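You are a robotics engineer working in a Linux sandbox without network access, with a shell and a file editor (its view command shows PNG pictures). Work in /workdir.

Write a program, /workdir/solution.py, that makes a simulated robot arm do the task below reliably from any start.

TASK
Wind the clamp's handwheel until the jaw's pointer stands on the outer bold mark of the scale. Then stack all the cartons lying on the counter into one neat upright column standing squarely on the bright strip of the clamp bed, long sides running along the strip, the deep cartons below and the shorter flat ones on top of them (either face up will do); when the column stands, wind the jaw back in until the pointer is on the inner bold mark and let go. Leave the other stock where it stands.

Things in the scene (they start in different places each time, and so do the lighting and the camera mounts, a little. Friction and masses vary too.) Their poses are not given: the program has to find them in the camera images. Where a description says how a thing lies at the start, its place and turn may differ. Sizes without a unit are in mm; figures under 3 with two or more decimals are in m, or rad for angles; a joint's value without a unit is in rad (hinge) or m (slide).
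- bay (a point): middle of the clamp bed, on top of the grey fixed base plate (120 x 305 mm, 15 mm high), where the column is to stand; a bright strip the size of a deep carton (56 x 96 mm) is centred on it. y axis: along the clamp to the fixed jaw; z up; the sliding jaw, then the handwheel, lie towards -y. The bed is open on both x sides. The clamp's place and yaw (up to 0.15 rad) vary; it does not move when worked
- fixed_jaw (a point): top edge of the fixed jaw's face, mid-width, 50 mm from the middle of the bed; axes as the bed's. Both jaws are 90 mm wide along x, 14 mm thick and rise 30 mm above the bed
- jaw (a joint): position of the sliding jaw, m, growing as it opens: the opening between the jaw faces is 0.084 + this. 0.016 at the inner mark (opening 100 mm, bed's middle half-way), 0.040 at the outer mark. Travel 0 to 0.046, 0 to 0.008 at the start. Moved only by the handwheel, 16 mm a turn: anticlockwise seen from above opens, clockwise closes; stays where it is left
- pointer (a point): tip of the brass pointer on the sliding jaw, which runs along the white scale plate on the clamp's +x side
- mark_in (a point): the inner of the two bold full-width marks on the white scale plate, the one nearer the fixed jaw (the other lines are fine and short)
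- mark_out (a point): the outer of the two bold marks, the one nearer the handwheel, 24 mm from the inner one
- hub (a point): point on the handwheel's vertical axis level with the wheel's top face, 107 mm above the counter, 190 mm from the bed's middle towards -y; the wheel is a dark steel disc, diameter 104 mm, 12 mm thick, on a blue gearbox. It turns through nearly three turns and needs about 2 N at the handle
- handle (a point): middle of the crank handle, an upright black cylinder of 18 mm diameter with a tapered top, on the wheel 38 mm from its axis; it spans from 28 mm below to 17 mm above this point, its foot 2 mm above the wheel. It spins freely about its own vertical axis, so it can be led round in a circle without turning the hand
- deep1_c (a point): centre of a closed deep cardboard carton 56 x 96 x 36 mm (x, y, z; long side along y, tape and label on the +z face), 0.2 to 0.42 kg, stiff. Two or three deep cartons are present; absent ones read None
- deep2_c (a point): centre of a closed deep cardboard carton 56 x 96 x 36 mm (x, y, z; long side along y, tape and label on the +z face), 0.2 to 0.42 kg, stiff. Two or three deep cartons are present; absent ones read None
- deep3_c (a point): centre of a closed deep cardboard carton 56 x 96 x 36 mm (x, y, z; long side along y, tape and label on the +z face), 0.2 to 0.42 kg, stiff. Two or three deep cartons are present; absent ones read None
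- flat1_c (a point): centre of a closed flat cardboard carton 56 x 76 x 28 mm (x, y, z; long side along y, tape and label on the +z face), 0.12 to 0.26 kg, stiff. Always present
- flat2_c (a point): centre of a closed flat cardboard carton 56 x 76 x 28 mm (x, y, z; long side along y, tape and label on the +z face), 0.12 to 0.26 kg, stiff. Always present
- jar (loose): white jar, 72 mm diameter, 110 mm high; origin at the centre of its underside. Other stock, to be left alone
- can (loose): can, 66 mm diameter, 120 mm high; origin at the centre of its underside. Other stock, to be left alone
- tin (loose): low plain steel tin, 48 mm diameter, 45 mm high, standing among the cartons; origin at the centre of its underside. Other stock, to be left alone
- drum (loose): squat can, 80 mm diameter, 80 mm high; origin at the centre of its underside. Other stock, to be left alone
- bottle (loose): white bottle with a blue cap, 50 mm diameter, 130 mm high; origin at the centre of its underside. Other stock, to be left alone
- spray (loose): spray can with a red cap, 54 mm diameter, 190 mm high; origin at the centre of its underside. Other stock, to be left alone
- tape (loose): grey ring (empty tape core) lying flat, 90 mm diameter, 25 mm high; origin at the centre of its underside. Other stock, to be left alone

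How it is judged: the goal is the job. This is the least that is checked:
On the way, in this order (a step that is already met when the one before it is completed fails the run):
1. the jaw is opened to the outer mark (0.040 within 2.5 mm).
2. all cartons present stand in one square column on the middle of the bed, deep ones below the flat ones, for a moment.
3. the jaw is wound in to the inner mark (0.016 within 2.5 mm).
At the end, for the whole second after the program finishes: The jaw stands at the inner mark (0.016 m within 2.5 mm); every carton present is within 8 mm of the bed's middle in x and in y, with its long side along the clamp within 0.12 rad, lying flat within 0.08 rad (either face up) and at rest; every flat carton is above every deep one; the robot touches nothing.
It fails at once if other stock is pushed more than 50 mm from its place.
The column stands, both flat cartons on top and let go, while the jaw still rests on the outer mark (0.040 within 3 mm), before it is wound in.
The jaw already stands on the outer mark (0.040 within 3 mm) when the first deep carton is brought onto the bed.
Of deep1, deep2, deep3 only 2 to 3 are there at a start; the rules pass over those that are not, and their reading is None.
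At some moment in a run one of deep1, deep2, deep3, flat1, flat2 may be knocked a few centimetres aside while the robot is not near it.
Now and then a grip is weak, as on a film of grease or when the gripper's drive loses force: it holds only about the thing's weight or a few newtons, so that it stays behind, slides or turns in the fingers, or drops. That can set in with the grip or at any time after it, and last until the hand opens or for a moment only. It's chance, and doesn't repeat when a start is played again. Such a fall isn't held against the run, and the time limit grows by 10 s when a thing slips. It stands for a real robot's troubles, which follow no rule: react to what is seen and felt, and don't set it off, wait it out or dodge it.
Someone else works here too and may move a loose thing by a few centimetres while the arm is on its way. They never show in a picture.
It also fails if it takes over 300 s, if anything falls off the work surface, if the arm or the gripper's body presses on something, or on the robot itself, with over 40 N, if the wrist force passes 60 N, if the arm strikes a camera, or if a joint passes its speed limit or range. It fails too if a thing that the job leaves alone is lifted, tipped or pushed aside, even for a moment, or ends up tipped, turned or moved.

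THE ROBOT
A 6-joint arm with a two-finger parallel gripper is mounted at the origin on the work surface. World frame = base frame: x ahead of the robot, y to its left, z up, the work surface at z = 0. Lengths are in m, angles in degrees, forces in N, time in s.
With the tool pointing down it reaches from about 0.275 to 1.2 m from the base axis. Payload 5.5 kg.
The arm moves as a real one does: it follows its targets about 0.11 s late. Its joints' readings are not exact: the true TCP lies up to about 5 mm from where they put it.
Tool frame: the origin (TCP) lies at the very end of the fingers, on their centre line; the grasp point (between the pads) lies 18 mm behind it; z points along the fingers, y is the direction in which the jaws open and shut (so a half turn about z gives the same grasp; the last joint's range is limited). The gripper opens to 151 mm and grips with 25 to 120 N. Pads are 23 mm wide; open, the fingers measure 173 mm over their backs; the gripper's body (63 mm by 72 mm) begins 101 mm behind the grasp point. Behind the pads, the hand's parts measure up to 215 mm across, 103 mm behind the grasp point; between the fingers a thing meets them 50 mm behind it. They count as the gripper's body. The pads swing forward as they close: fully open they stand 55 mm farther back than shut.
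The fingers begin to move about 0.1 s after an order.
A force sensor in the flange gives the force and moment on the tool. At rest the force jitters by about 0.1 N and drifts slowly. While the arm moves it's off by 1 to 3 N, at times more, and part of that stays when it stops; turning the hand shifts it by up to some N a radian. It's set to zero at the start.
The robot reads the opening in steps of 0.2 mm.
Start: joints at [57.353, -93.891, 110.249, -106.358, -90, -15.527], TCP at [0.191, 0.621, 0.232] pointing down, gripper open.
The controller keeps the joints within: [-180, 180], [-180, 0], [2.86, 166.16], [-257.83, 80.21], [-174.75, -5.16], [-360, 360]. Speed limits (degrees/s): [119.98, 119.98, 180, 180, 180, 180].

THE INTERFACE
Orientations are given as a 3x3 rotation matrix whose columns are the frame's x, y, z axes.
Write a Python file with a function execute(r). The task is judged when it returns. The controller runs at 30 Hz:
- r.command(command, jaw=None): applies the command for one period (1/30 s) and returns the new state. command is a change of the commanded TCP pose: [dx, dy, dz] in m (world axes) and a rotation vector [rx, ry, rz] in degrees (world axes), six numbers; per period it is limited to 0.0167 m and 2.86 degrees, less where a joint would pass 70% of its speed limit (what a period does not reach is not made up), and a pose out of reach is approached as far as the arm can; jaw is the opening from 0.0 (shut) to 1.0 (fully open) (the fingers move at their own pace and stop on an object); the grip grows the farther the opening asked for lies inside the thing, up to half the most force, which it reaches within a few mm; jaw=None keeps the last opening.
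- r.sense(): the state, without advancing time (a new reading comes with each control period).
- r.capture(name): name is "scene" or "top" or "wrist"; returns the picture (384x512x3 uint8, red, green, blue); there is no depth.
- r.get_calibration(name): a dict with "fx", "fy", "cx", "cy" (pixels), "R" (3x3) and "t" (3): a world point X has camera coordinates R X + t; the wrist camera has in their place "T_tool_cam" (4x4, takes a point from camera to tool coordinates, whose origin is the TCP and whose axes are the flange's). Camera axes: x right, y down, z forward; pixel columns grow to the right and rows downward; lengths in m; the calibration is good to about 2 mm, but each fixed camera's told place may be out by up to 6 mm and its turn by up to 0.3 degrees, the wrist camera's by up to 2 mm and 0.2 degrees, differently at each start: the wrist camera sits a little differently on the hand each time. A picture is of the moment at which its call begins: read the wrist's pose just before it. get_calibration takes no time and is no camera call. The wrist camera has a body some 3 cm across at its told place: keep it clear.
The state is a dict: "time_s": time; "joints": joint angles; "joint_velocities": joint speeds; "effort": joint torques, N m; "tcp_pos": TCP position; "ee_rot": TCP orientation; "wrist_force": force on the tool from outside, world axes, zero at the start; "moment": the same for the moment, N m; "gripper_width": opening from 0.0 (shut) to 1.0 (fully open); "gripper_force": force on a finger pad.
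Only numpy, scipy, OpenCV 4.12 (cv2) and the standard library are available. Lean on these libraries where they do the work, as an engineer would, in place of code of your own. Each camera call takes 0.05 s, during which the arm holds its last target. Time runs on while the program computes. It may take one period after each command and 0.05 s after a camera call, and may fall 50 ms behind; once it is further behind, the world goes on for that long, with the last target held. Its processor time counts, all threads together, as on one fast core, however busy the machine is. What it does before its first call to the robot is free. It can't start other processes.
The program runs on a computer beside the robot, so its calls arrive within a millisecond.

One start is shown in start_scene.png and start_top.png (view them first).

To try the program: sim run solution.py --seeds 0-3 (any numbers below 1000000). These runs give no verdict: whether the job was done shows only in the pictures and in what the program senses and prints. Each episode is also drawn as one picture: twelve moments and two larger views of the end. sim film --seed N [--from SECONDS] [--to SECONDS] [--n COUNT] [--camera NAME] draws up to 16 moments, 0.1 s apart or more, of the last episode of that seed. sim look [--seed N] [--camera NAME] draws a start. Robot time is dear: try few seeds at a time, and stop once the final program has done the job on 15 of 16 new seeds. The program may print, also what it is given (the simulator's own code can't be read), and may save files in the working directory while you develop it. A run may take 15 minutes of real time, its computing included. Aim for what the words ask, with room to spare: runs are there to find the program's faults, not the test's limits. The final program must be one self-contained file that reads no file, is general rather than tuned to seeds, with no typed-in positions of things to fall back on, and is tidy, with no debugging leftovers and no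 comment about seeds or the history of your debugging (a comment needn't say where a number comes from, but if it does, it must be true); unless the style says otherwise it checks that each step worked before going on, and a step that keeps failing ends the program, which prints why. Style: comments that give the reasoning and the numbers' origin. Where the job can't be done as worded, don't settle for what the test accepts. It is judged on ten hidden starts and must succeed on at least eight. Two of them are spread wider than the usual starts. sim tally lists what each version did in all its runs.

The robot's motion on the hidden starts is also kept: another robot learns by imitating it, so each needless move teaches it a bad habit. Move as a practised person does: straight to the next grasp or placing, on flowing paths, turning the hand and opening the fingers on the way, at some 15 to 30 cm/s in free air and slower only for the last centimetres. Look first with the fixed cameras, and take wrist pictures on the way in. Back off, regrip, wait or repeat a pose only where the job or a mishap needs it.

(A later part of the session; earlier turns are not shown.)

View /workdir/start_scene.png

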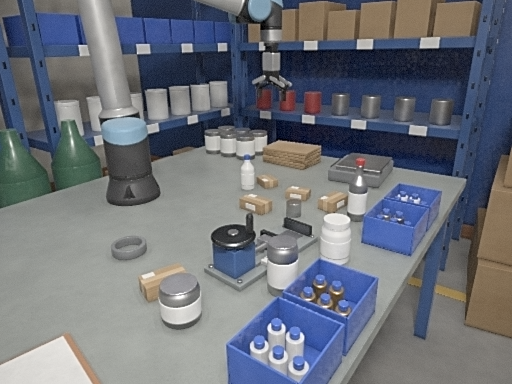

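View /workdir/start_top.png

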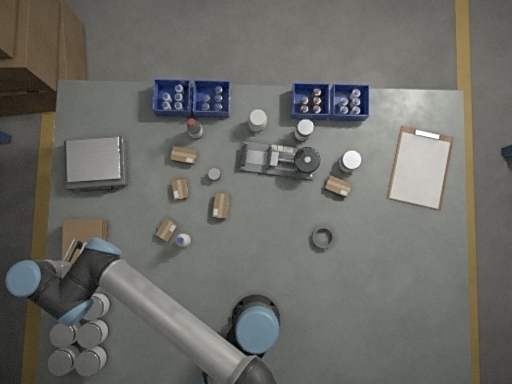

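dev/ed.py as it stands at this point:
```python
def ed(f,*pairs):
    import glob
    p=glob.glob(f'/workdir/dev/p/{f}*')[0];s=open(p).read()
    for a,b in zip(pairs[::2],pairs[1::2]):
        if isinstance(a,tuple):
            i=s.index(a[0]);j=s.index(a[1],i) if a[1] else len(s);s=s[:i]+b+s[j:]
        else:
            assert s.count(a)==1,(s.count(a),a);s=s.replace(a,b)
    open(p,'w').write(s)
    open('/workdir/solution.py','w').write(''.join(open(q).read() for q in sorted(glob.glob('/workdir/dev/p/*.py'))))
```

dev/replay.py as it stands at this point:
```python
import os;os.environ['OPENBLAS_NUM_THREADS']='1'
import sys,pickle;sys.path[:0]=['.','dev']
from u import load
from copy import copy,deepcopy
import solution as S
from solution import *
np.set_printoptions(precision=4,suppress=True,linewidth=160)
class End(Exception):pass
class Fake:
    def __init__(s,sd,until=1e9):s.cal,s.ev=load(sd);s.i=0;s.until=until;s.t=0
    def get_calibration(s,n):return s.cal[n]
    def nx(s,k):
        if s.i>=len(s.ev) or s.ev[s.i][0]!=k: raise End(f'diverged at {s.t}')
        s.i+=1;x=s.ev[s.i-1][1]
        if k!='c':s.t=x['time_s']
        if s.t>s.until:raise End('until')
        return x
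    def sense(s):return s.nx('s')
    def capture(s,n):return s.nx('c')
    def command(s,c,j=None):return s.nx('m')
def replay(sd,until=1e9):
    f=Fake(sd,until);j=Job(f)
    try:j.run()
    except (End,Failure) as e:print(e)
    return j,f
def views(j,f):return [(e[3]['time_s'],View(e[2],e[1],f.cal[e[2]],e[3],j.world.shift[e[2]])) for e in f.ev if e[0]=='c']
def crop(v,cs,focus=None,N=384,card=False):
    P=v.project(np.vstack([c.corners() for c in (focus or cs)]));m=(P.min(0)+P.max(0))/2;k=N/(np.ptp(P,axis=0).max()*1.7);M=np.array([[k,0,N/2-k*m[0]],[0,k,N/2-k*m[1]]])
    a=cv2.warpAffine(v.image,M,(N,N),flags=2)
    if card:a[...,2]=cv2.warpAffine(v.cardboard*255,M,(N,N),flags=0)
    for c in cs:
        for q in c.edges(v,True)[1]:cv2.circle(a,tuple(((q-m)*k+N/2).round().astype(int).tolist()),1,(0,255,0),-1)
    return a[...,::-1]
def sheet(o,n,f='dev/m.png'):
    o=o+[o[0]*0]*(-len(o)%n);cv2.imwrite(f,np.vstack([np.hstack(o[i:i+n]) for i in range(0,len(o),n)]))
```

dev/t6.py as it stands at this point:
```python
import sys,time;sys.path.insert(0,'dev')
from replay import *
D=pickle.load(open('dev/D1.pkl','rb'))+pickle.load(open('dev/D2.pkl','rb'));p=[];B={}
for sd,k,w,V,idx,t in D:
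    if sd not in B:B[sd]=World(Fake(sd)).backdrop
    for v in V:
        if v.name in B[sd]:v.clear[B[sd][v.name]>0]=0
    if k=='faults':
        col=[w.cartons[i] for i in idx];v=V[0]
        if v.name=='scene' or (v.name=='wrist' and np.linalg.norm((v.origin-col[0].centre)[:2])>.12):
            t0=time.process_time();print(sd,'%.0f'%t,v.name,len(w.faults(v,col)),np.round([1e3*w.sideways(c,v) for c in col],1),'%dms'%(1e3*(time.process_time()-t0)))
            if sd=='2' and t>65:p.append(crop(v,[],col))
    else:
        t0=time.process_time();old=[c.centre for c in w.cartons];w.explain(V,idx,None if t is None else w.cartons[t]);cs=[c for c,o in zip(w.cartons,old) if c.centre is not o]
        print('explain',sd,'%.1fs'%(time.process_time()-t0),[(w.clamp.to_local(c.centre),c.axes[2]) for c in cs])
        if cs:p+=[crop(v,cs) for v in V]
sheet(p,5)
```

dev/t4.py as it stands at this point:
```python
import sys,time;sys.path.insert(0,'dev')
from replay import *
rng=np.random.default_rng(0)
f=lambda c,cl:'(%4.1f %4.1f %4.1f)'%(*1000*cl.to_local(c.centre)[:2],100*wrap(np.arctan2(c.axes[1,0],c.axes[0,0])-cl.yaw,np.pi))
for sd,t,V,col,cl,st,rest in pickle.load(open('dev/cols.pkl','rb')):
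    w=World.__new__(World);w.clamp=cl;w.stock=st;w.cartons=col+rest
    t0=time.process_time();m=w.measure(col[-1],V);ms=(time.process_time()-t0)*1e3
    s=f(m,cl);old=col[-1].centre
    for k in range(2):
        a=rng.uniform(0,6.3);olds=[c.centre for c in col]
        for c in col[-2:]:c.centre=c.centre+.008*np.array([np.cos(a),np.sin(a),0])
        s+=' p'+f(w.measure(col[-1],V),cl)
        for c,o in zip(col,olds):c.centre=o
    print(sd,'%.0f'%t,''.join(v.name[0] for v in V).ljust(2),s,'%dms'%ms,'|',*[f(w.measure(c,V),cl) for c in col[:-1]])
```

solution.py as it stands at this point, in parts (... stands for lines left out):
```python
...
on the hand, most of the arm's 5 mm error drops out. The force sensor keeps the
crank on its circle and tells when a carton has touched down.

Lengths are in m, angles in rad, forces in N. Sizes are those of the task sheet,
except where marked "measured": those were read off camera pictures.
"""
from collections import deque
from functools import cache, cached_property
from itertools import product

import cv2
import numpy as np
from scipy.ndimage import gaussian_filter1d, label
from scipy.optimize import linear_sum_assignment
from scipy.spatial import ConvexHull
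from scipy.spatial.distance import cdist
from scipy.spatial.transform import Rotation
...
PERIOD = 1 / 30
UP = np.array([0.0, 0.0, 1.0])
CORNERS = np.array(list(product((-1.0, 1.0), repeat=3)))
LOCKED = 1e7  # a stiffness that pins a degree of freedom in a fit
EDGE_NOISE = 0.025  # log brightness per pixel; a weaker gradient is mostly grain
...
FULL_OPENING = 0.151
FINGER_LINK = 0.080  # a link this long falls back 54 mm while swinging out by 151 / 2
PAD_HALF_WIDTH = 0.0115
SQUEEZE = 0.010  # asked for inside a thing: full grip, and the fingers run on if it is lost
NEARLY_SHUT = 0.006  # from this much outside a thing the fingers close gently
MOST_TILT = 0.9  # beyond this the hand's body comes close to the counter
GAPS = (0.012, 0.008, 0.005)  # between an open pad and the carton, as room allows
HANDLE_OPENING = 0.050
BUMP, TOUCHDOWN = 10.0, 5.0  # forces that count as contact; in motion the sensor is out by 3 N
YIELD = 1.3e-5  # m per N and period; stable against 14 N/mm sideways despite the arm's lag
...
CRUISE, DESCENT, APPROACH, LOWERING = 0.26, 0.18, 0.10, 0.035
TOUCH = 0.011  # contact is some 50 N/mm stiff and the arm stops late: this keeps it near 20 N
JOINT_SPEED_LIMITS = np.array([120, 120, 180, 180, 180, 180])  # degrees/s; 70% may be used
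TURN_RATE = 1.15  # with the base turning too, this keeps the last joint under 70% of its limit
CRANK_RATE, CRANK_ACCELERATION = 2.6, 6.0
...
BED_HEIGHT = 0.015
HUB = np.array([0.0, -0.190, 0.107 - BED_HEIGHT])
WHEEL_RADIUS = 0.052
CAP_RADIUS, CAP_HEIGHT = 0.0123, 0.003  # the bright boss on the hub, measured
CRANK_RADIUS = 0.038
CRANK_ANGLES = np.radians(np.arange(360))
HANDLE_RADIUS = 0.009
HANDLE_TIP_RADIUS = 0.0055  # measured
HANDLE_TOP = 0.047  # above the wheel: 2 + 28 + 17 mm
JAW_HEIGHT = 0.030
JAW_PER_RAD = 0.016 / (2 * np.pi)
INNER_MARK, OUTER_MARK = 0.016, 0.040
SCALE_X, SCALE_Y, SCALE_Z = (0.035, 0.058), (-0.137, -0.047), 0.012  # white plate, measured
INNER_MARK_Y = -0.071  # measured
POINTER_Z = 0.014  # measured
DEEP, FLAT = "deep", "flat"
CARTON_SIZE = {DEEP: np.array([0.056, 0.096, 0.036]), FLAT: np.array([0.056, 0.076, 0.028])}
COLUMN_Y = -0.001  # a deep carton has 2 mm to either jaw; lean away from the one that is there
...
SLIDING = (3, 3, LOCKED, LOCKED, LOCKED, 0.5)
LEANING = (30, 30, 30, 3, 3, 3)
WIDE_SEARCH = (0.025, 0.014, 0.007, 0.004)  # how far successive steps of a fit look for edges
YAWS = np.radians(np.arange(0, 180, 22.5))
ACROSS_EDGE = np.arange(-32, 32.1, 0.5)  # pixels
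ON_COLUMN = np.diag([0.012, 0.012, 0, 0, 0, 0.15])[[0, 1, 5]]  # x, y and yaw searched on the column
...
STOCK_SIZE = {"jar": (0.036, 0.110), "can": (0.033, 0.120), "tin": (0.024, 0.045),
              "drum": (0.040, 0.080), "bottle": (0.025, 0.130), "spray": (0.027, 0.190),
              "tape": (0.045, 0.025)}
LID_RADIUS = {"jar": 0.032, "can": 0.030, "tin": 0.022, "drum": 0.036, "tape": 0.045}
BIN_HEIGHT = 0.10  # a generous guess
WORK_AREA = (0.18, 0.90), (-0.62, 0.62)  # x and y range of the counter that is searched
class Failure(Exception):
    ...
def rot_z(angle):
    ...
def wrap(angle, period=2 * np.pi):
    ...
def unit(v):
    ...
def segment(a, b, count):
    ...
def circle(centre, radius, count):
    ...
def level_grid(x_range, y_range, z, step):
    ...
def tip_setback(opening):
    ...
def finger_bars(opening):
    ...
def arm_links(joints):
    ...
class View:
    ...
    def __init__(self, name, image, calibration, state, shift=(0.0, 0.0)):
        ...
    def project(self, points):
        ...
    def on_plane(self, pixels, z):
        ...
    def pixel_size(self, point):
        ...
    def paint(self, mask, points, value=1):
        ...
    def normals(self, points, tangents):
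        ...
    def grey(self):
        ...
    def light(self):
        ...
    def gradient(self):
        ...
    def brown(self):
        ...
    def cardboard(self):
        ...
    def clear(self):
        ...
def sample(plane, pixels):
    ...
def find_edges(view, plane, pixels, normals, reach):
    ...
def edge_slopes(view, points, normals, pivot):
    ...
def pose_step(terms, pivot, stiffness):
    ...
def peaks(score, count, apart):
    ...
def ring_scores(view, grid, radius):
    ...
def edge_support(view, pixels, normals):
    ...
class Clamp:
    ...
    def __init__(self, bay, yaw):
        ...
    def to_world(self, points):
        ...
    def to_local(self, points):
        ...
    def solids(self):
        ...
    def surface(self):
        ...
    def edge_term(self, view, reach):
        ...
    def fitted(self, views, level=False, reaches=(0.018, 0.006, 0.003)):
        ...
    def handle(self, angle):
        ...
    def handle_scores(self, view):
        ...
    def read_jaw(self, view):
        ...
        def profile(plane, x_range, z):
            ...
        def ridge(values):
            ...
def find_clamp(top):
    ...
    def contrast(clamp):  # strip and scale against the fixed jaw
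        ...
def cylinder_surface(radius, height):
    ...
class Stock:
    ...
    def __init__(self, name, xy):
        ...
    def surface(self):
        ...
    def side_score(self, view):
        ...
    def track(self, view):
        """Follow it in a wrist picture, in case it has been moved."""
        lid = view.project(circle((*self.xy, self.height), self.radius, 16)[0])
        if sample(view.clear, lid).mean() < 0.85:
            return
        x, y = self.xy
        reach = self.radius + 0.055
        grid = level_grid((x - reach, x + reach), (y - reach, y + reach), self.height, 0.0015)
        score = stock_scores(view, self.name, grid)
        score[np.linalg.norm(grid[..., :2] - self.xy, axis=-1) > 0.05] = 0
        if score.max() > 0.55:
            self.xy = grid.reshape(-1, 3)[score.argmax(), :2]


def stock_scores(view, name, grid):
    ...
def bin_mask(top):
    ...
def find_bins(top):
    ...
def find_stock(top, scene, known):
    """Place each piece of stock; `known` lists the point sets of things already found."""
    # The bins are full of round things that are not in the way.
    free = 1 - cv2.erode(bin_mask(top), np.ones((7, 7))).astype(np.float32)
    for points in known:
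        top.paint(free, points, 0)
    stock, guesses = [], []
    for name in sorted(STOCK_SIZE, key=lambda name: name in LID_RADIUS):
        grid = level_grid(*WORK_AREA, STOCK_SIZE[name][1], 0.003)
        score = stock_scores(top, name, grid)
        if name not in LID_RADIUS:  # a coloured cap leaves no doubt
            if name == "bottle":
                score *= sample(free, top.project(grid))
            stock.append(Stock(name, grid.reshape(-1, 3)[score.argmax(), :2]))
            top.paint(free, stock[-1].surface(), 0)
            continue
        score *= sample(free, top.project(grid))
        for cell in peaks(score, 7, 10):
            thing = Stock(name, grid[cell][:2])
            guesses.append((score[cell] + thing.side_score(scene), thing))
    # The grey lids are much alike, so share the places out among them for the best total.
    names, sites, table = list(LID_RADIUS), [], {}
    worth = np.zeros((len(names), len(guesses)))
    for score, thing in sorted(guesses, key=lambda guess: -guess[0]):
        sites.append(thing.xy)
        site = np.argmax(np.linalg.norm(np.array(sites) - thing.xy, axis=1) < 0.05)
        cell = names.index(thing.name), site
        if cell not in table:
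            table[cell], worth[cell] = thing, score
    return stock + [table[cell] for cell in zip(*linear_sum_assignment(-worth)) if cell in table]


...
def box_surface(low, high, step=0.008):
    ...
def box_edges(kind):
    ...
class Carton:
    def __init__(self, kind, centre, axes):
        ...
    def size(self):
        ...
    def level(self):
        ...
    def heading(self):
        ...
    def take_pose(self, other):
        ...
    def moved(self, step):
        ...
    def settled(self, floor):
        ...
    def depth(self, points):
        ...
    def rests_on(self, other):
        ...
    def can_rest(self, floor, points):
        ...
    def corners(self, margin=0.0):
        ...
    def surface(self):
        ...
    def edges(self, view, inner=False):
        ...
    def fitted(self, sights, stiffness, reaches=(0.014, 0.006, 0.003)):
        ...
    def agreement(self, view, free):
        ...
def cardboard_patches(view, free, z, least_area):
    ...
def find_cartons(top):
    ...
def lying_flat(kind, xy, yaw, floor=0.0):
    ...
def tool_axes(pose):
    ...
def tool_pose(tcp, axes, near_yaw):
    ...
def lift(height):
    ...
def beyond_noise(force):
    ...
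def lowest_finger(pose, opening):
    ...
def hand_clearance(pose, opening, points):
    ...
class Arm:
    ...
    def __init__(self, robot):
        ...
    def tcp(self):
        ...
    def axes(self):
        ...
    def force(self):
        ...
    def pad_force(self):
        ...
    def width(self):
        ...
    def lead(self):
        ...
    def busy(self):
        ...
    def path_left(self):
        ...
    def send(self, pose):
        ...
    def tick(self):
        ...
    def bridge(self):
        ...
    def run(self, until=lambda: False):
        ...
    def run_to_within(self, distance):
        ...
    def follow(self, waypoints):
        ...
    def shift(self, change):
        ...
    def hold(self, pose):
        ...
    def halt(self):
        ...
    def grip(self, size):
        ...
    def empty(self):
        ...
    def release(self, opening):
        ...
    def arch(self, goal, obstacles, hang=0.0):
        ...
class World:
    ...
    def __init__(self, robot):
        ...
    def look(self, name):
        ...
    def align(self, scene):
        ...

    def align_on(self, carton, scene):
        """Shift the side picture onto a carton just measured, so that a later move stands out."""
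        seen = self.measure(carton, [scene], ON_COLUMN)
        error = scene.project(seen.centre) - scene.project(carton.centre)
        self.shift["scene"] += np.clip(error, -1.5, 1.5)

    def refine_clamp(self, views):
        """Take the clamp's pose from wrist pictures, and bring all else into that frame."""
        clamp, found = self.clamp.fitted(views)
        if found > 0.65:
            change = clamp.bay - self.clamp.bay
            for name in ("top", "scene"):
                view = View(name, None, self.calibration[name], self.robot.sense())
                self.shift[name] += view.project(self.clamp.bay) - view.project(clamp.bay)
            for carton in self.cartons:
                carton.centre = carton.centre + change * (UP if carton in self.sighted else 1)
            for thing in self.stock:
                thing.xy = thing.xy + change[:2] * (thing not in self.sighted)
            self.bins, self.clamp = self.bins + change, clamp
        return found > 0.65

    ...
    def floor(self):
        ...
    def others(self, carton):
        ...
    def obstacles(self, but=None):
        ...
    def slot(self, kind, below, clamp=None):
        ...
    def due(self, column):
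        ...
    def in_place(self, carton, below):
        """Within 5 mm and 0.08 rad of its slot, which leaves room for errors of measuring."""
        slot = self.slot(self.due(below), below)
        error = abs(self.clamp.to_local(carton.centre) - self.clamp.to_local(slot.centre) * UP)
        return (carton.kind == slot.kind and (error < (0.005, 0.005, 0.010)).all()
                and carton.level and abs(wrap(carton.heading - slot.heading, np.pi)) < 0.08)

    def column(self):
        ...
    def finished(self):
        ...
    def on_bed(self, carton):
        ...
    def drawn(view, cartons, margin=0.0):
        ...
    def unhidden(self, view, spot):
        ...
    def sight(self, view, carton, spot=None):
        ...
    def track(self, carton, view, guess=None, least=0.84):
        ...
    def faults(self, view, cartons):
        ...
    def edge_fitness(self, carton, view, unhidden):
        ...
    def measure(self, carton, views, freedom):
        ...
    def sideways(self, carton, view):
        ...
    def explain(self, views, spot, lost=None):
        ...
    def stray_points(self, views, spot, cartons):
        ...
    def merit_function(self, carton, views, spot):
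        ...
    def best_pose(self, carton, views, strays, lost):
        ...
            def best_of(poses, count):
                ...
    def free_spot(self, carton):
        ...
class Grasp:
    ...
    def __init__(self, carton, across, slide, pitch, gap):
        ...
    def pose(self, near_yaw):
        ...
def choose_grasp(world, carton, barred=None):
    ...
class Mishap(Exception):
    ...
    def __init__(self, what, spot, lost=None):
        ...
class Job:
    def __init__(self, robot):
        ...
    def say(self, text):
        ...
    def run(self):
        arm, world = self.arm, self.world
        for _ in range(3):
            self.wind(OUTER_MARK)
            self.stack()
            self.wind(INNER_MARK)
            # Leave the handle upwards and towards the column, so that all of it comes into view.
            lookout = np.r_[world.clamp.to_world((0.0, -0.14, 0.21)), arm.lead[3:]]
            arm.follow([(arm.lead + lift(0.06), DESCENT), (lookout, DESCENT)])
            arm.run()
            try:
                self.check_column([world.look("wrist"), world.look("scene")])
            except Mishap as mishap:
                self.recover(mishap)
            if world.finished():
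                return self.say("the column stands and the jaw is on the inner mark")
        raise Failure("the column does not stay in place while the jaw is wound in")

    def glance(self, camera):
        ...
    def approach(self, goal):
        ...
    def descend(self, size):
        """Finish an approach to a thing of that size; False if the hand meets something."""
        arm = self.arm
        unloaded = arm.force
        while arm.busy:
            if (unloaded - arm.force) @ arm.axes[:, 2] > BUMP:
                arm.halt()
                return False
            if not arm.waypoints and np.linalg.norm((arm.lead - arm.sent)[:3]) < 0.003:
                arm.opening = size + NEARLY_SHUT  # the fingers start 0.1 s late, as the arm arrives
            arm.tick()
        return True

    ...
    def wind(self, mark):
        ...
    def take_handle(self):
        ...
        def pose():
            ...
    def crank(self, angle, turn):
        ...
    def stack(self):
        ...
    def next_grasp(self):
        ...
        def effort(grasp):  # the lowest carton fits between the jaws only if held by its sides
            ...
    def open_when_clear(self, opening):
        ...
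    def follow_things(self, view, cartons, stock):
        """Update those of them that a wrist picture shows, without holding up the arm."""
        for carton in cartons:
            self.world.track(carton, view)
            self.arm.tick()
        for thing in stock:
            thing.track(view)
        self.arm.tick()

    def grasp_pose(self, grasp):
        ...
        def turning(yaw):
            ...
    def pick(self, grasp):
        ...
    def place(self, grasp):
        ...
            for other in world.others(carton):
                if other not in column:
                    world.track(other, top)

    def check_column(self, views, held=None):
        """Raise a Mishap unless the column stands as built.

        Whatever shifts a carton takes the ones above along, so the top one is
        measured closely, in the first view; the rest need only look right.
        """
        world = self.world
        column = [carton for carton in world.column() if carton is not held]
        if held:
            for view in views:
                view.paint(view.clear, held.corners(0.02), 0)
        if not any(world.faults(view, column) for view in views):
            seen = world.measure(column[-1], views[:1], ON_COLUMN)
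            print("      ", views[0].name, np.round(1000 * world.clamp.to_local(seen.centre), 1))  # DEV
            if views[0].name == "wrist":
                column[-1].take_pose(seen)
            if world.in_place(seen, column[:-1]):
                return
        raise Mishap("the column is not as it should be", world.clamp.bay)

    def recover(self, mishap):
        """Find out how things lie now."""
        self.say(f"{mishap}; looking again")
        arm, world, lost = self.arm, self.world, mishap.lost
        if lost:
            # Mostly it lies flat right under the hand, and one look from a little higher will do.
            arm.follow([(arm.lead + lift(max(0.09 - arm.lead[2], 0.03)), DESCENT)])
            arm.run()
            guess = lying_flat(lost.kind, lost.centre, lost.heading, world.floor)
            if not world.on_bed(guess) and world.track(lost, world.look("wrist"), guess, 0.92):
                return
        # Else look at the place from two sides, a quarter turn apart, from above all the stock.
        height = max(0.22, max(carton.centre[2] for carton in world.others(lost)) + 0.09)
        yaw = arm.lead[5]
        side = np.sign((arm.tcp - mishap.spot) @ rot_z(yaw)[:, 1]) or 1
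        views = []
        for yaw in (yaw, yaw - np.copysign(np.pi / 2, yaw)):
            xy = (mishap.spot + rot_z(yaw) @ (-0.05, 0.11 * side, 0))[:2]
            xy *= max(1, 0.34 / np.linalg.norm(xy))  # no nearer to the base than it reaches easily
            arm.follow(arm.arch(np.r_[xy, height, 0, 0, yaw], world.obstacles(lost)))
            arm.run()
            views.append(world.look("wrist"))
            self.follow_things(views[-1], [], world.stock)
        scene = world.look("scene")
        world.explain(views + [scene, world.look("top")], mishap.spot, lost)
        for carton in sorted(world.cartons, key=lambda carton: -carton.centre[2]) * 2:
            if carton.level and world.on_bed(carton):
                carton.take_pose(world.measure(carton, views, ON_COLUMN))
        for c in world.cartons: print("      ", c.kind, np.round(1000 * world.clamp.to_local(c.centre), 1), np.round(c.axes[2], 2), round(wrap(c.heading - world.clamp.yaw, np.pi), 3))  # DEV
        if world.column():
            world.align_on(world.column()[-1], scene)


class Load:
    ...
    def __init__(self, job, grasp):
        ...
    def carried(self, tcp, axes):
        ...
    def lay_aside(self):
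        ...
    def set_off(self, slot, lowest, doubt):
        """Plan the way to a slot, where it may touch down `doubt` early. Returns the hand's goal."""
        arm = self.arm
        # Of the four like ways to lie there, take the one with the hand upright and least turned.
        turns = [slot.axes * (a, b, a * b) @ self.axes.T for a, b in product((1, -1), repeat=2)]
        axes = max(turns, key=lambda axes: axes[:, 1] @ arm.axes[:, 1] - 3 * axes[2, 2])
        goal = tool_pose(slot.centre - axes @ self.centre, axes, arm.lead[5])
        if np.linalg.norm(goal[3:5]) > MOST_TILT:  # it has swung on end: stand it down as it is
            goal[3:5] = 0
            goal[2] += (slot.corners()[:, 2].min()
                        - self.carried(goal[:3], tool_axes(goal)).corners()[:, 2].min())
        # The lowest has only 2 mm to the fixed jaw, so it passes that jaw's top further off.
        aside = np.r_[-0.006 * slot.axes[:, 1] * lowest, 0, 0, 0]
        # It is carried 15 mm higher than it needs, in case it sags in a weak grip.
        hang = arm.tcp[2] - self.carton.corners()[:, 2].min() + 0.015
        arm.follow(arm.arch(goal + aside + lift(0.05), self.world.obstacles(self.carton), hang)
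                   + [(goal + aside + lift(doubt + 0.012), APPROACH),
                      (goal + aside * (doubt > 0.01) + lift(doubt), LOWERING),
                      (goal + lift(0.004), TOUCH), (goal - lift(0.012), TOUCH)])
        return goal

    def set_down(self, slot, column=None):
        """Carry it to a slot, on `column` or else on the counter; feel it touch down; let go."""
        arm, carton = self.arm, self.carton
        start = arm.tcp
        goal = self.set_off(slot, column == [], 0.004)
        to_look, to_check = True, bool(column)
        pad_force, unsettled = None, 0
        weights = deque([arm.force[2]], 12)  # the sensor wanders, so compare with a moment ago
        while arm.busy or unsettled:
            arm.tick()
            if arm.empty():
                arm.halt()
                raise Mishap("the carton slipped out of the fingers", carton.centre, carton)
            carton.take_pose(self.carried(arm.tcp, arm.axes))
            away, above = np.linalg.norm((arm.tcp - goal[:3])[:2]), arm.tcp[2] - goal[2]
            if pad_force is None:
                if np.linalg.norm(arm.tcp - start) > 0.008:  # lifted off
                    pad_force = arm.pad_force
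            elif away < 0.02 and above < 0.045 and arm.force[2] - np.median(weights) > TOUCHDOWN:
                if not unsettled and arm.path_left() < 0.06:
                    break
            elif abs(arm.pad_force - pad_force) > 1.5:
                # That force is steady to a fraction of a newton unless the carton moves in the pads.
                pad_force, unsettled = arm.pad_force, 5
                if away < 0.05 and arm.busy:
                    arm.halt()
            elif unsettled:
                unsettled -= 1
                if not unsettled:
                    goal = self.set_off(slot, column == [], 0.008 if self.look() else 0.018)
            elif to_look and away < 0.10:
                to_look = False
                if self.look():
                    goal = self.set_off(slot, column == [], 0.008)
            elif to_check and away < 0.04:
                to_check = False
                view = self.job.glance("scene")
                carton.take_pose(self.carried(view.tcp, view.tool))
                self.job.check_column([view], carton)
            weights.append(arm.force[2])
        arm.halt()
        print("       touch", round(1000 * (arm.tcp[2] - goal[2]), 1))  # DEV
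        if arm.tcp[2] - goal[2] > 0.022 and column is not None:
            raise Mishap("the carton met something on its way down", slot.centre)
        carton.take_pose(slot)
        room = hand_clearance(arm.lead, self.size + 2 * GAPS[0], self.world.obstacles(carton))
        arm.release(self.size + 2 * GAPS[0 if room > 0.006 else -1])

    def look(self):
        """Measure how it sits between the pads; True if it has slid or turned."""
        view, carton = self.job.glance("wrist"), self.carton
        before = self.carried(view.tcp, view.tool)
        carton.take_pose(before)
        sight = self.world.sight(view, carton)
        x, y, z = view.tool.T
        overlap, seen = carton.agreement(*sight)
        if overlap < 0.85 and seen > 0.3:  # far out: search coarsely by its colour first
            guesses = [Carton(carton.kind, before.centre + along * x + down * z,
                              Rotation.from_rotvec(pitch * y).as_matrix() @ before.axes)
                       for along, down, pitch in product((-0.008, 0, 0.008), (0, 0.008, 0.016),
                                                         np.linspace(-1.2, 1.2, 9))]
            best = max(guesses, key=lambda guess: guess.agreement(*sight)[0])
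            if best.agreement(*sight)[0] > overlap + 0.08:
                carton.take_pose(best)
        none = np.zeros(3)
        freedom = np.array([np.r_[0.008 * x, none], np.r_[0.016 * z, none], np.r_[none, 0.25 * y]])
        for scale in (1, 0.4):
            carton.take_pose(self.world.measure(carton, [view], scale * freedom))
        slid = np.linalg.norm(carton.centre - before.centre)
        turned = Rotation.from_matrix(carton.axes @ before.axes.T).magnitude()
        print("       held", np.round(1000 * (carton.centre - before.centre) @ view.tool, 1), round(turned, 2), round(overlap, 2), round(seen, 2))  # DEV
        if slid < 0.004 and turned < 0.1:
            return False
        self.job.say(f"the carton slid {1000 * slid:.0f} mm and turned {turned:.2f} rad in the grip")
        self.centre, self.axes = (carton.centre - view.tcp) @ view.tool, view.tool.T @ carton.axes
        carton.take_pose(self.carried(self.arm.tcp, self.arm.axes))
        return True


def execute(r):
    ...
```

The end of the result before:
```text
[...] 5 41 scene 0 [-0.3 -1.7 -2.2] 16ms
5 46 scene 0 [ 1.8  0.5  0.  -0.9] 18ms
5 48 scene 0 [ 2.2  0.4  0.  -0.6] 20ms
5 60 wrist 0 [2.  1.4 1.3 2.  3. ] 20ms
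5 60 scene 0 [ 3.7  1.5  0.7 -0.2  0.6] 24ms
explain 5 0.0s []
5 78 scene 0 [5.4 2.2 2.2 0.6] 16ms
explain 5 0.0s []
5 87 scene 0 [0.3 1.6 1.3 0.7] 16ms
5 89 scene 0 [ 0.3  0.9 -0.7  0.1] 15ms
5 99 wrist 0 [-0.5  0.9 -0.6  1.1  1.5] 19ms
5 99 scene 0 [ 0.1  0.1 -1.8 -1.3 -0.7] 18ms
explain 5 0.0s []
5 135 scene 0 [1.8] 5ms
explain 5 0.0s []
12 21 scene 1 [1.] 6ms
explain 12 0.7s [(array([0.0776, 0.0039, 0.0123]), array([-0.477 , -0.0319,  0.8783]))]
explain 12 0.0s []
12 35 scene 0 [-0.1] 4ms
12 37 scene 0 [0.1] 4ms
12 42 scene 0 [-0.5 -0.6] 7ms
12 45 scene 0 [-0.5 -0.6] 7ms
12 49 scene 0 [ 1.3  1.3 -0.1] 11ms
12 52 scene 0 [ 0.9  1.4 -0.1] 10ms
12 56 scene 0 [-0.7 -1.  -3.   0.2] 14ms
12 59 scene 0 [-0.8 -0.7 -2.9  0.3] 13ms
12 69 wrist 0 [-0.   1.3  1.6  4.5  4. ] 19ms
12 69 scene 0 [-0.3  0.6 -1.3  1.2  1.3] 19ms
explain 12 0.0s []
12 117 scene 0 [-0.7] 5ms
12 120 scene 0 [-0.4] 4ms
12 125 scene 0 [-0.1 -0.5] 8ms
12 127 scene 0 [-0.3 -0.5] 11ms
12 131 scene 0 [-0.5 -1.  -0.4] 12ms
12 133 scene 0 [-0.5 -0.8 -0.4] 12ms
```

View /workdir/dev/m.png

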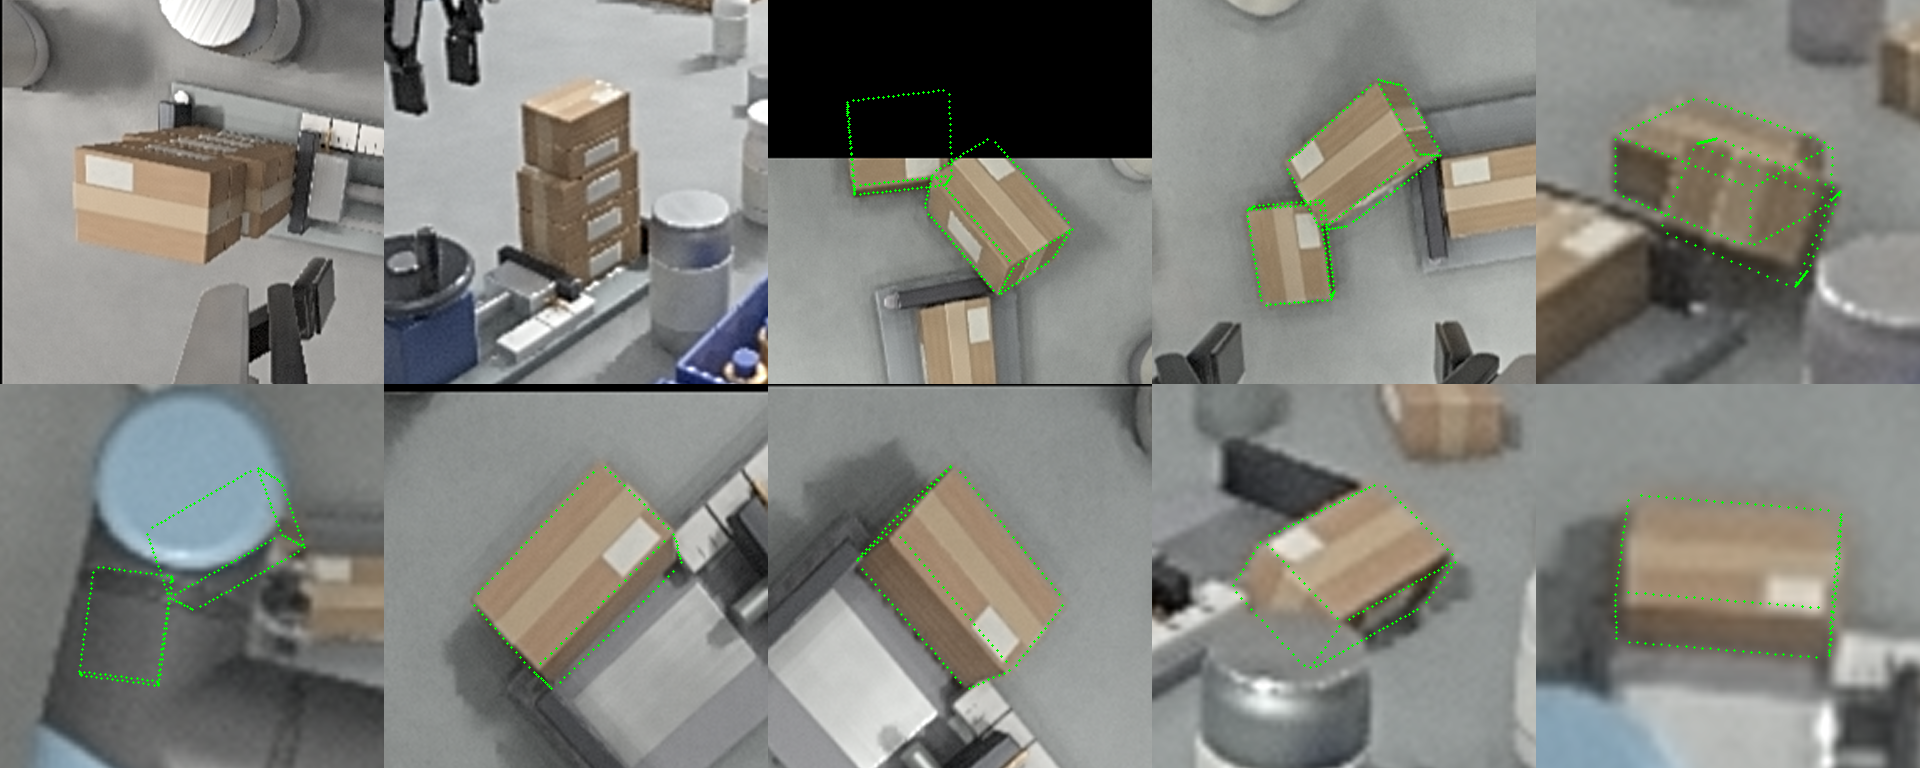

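```bash
cd /workdir/dev; python3 - <<'E'
from ed import ed
ed('60',"seen = self.measure(carton, [scene], ON_COLUMN)","seen = carton.moved(self.measure(carton, [scene], ON_COLUMN))",
"    def refine_clamp",'''    def anchored(self, view):
        """A wrist picture with its camera's place corrected by the clamp seen in it."""
        masked = copy(view)
        masked.clear = view.clear * (1 - cv2.dilate(view.cardboard, np.ones((9, 9))))
        clamp, found = self.clamp.fitted([masked], level=True, reaches=(0.006, 0.003))
        # The scale lies amid the edges used, so an error in yaw hardly moves it.
        error = clamp.to_world((0, -0.1, 0)) - self.clamp.to_world((0, -0.1, 0))
        print("       anchor", np.round(error * 1000, 1), round(found, 2))  # DEV
        if found > 0.6 and np.linalg.norm(error) < 0.006:
            view.origin = view.origin - error
        return view

    def refine_clamp''',"(0.005, 0.005, 0.010)","(0.0055, 0.0055, 0.010)","Within 5 mm","Within 5.5 mm")
ed('10',"from functools","from copy import copy\nfrom functools")
ed('40',"            return\n        x, y = self.xy","            return False\n        x, y = self.xy","[score.argmax(), :2]\n\n","[score.argmax(), :2]\n        return score.max() > 0.55\n\n","in case it has been moved.","in case it has been moved; True if it was seen.")
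ed('70',"            thing.track(view)\n","            if thing.track(view):\n                self.world.sighted.add(thing)\n",
"(0.0, -0.14, 0.21)","(-0.03, -0.15, 0.21)",
'self.check_column([world.look("wrist"), world.look("scene")])','self.check_column([world.anchored(world.look("wrist")), world.look("scene")])',
("        Whatever shifts a carton","        raise Mishap(\"the column is not"),'''        A gross fault shows in any view. A small one is sought in the top carton's
        pose in the first view, and in the column's outline from the side.
        """
        world = self.world
        column = [carton for carton in world.column() if carton is not held]
        if held:
            for view in views:
                view.paint(view.clear, held.corners(0.02), 0)
        if not any(world.faults(view, column) for view in views):
            top = column[-1].moved(world.measure(column[-1], views[:1], ON_COLUMN))
            steps = [abs(world.sideways(carton, view)) for view in views for carton in column[:-1]
                     if view.name != "top" and np.linalg.norm((view.tcp - top.centre)[:2]) > 0.1]
            print("      ", views[0].name, np.round(1000 * world.clamp.to_local(top.centre), 1), np.round(1000 * np.array(steps), 1))  # DEV
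            if world.in_place(top, column[:-1]) and max(steps, default=0) < 0.004:
                return
''',
("        yaw = arm.lead[5]\n        side","        views = []"),'''        # Along the clamp's axes, the column's outline shows each carton's x and then its y.
        yaw = arm.lead[5] + wrap(world.clamp.yaw - arm.lead[5], np.pi / 2)
        side = np.sign((arm.tcp - mishap.spot) @ rot_z(yaw)[:, 1]) or 1
''',"0.11 * side","0.13 * side",'views.append(world.look("wrist"))','views.append(world.anchored(world.look("wrist")))',
"carton.take_pose(world.measure(carton, views, ON_COLUMN))","carton.take_pose(carton.moved(world.measure(carton, views, ON_COLUMN)))",
"carton.take_pose(self.world.measure(carton, [view], scale * freedom))","carton.take_pose(carton.moved(self.world.measure(carton, [view], scale * freedom)))",
"goal = self.set_off(slot, column == [], 0.004)","goal = self.set_off(slot, column == [], 0.003 if carton.level else 0.008)","lift(0.004), TOUCH","lift(0.003), TOUCH")
E
cd ..; cat > dev/t7.py <<'E'
import sys,time;sys.path.insert(0,'dev')
from replay import *
D=pickle.load(open('dev/D1.pkl','rb'))+pickle.load(open('dev/D2.pkl','rb'))
f=lambda c,cl:'(%4.1f %4.1f %4.1f)'%(*1000*cl.to_local(c.centre)[:2],100*wrap(c.heading-cl.yaw,np.pi))
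rng=np.random.default_rng(1)
for sd,k,w,V,idx,t in D:
    if k=='faults':
        col=[w.cartons[i] for i in idx];v=V[0]
        if (v.name=='wrist' and np.linalg.norm((v.origin-col[0].centre)[:2])>.12):
            w.anchored(v);print(sd,np.round([1e3*w.sideways(c,v) for c in col],1),f(col[-1].moved(w.measure(col[-1],[v],ON_COLUMN)),w.clamp))
    else:
        V=[w.anchored(v) for v in V[:2]];cs=sorted([c for c in w.cartons if w.on_bed(c)],key=lambda c:-c.centre[2])
        if len(cs)<3:continue
        for trial in range(4):
            for i,c in enumerate(cs):c.take_pose(w.slot(c.kind,cs[i+1:]))
            if trial:a=rng.uniform(0,6.3);cs[trial].take_pose(cs[trial].moved(np.r_[.009*np.cos(a),.009*np.sin(a),0,0,0,0]))
            for c in cs*2:c.take_pose(c.moved(w.measure(c,V,ON_COLUMN)))
            print(sd,trial,*[f(c,w.clamp) for c in cs])
cal,ev=load(6);t=np.array([e[1]['time_s'] for e in ev if e[0]=='m']);print([(round(a,1),round(d,2)) for a,d in zip(t.tolist(),np.diff(t).tolist()) if d>.09 or .04<d<.08])
E
python3 dev/t7.py
```

```text
       anchor [-0.8  2.6 -0. ] 0.9
2 [ 1.3 -0.6 -0.1  0.4 -3. ] (-2.1  1.1  1.4)
       anchor [-1.4 -0.8  0. ] 0.91
       anchor [ 1.2  0.4 -0. ] 0.97
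       anchor [-0.5  0.4 -0. ] 0.97
6 [ 1.4 -0.4 -0.1  1.   0. ] ( 0.1 -2.5  0.8)
       anchor [-0.3  0.6 -0. ] 0.99
5 [2.7 1.4 1.2 1.7 3. ] ( 3.0 -1.2  0.4)
       anchor [-0.7  0.3 -0. ] 1.0
       anchor [ 0.2 -2.  -0. ] 0.62
5 0 ( 3.0 -0.8 -0.0) ( 3.0  0.6  2.2) ( 2.2 -1.1  3.6) ( 2.7 -0.7  4.5) ( 3.0  0.4  0.6)
5 1 ( 3.0 -0.8 -0.0) (-1.7  5.6  3.4) ( 2.0 -1.1  2.9) ( 2.7 -0.7  4.5) ( 3.0  0.4  0.6)
5 2 ( 3.0 -0.8 -0.0) ( 1.6  2.5 -0.7) ( 4.8 -1.7  8.4) ( 2.7 -0.7  4.5) ( 3.1  0.7  0.9)
5 3 ( 3.0 -0.8 -0.0) ( 3.0  0.6  2.2) ( 2.3 -1.1  3.6) ( 3.8 -0.3  7.6) ( 3.1  0.2  0.7)
       anchor [-1.7  0.3 -0. ] 0.84
       anchor [-0.6 -0.1 -0. ] 0.94
5 0 ( 1.3  2.0 -2.7) ( 2.5  0.7  2.1) ( 2.1  1.6  2.1) ( 2.2  1.1  1.2)
5 1 ( 1.3  2.0 -2.2) ( 2.5  1.0  2.1) ( 1.1  1.2  5.2) ( 2.1  1.1  1.5)
5 2 ( 1.3  2.0 -2.7) ( 2.7  0.7  1.3) ( 1.1  2.7 -2.0) ( 2.1  1.1  1.4)
5 3 ( 1.3  2.0 -2.7) ( 2.4  0.7  2.1) ( 2.7  1.8  1.6) ( 2.4  1.2  0.9)
       anchor [-0.3  0.6 -0. ] 0.99
5 [-0.1  0.7 -0.8  1.1  1.5] ( 0.7 -1.0 -1.1)
       anchor [-0.7  0.3 -0. ] 1.0
       anchor [ 0.2 -2.  -0. ] 0.62
5 0 ( 1.5 -0.9 -2.2) ( 3.6 -0.6  4.8) ( 2.3 -1.2  3.8) ( 3.0 -0.7  5.4) ( 2.9  0.3  0.3)
5 1 ( 1.5 -0.9 -2.0) ( 4.8 -2.2  6.8) ( 2.0 -1.2  3.3) ( 3.0 -0.7  5.4) ( 2.9  0.3  0.3)
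5 2 ( 1.5 -0.9 -2.2) ( 3.0  0.0  3.2) ( 2.5 -1.5  4.4) ( 3.0 -0.7  5.3) ( 2.9  0.4  0.3)
5 3 ( 1.5 -0.9 -2.2) ( 3.6 -0.6  4.8) ( 1.8 -1.0  2.1) (-3.8 -2.1 -2.6) ( 3.3  2.1  1.1)
       anchor [-2.3  0.9  0. ] 0.67
       anchor [ 0.5 -0.   0. ] 0.88
       anchor [2.5 0.1 0. ] 0.97
       anchor [-0.3  0.1  0. ] 0.95
       anchor [-2.8 -0.8  0. ] 0.78
       anchor [1.  0.6 0. ] 0.93
       anchor [-0.1  0.2 -0. ] 0.97
12 [0.  1.4 1.6 4.5 3.9] ( 1.3  1.0 -0.5)
       anchor [-0.4  0.1 -0. ] 1.0
       anchor [ 2.2 -2.2  0. ] 0.6
12 0 ( 2.8  0.8 -0.2) ( 2.1  0.4  2.6) ( 3.1 -0.8  5.6) ( 0.9 -4.7  2.7) (-1.6 -6.2  0.9)
12 1 ( 2.8  0.8 -0.3) ( 3.5 -1.2  7.3) ( 2.4  0.2  0.9) ( 0.9 -5.7  5.5) (-1.7 -6.2  0.5)
12 2 ( 2.8  0.8 -0.2) (-1.0  4.6  0.0) ( 1.2 -5.7  9.9) ( 2.3 -3.5 -1.5) (-1.2 -2.8  4.6)
12 3 ( 2.8  0.8 -0.2) ( 2.4  0.2  1.9) ( 2.7  0.2 -0.1) (-5.0 -6.8 -2.0) (-0.1 -1.0 -0.3)
[(21.3, 0.13), (24.0, 0.13), (30.4, 0.13), (35.0, 7.48), (51.7, 0.13), (58.6, 0.13), (66.4, 0.13)]
```

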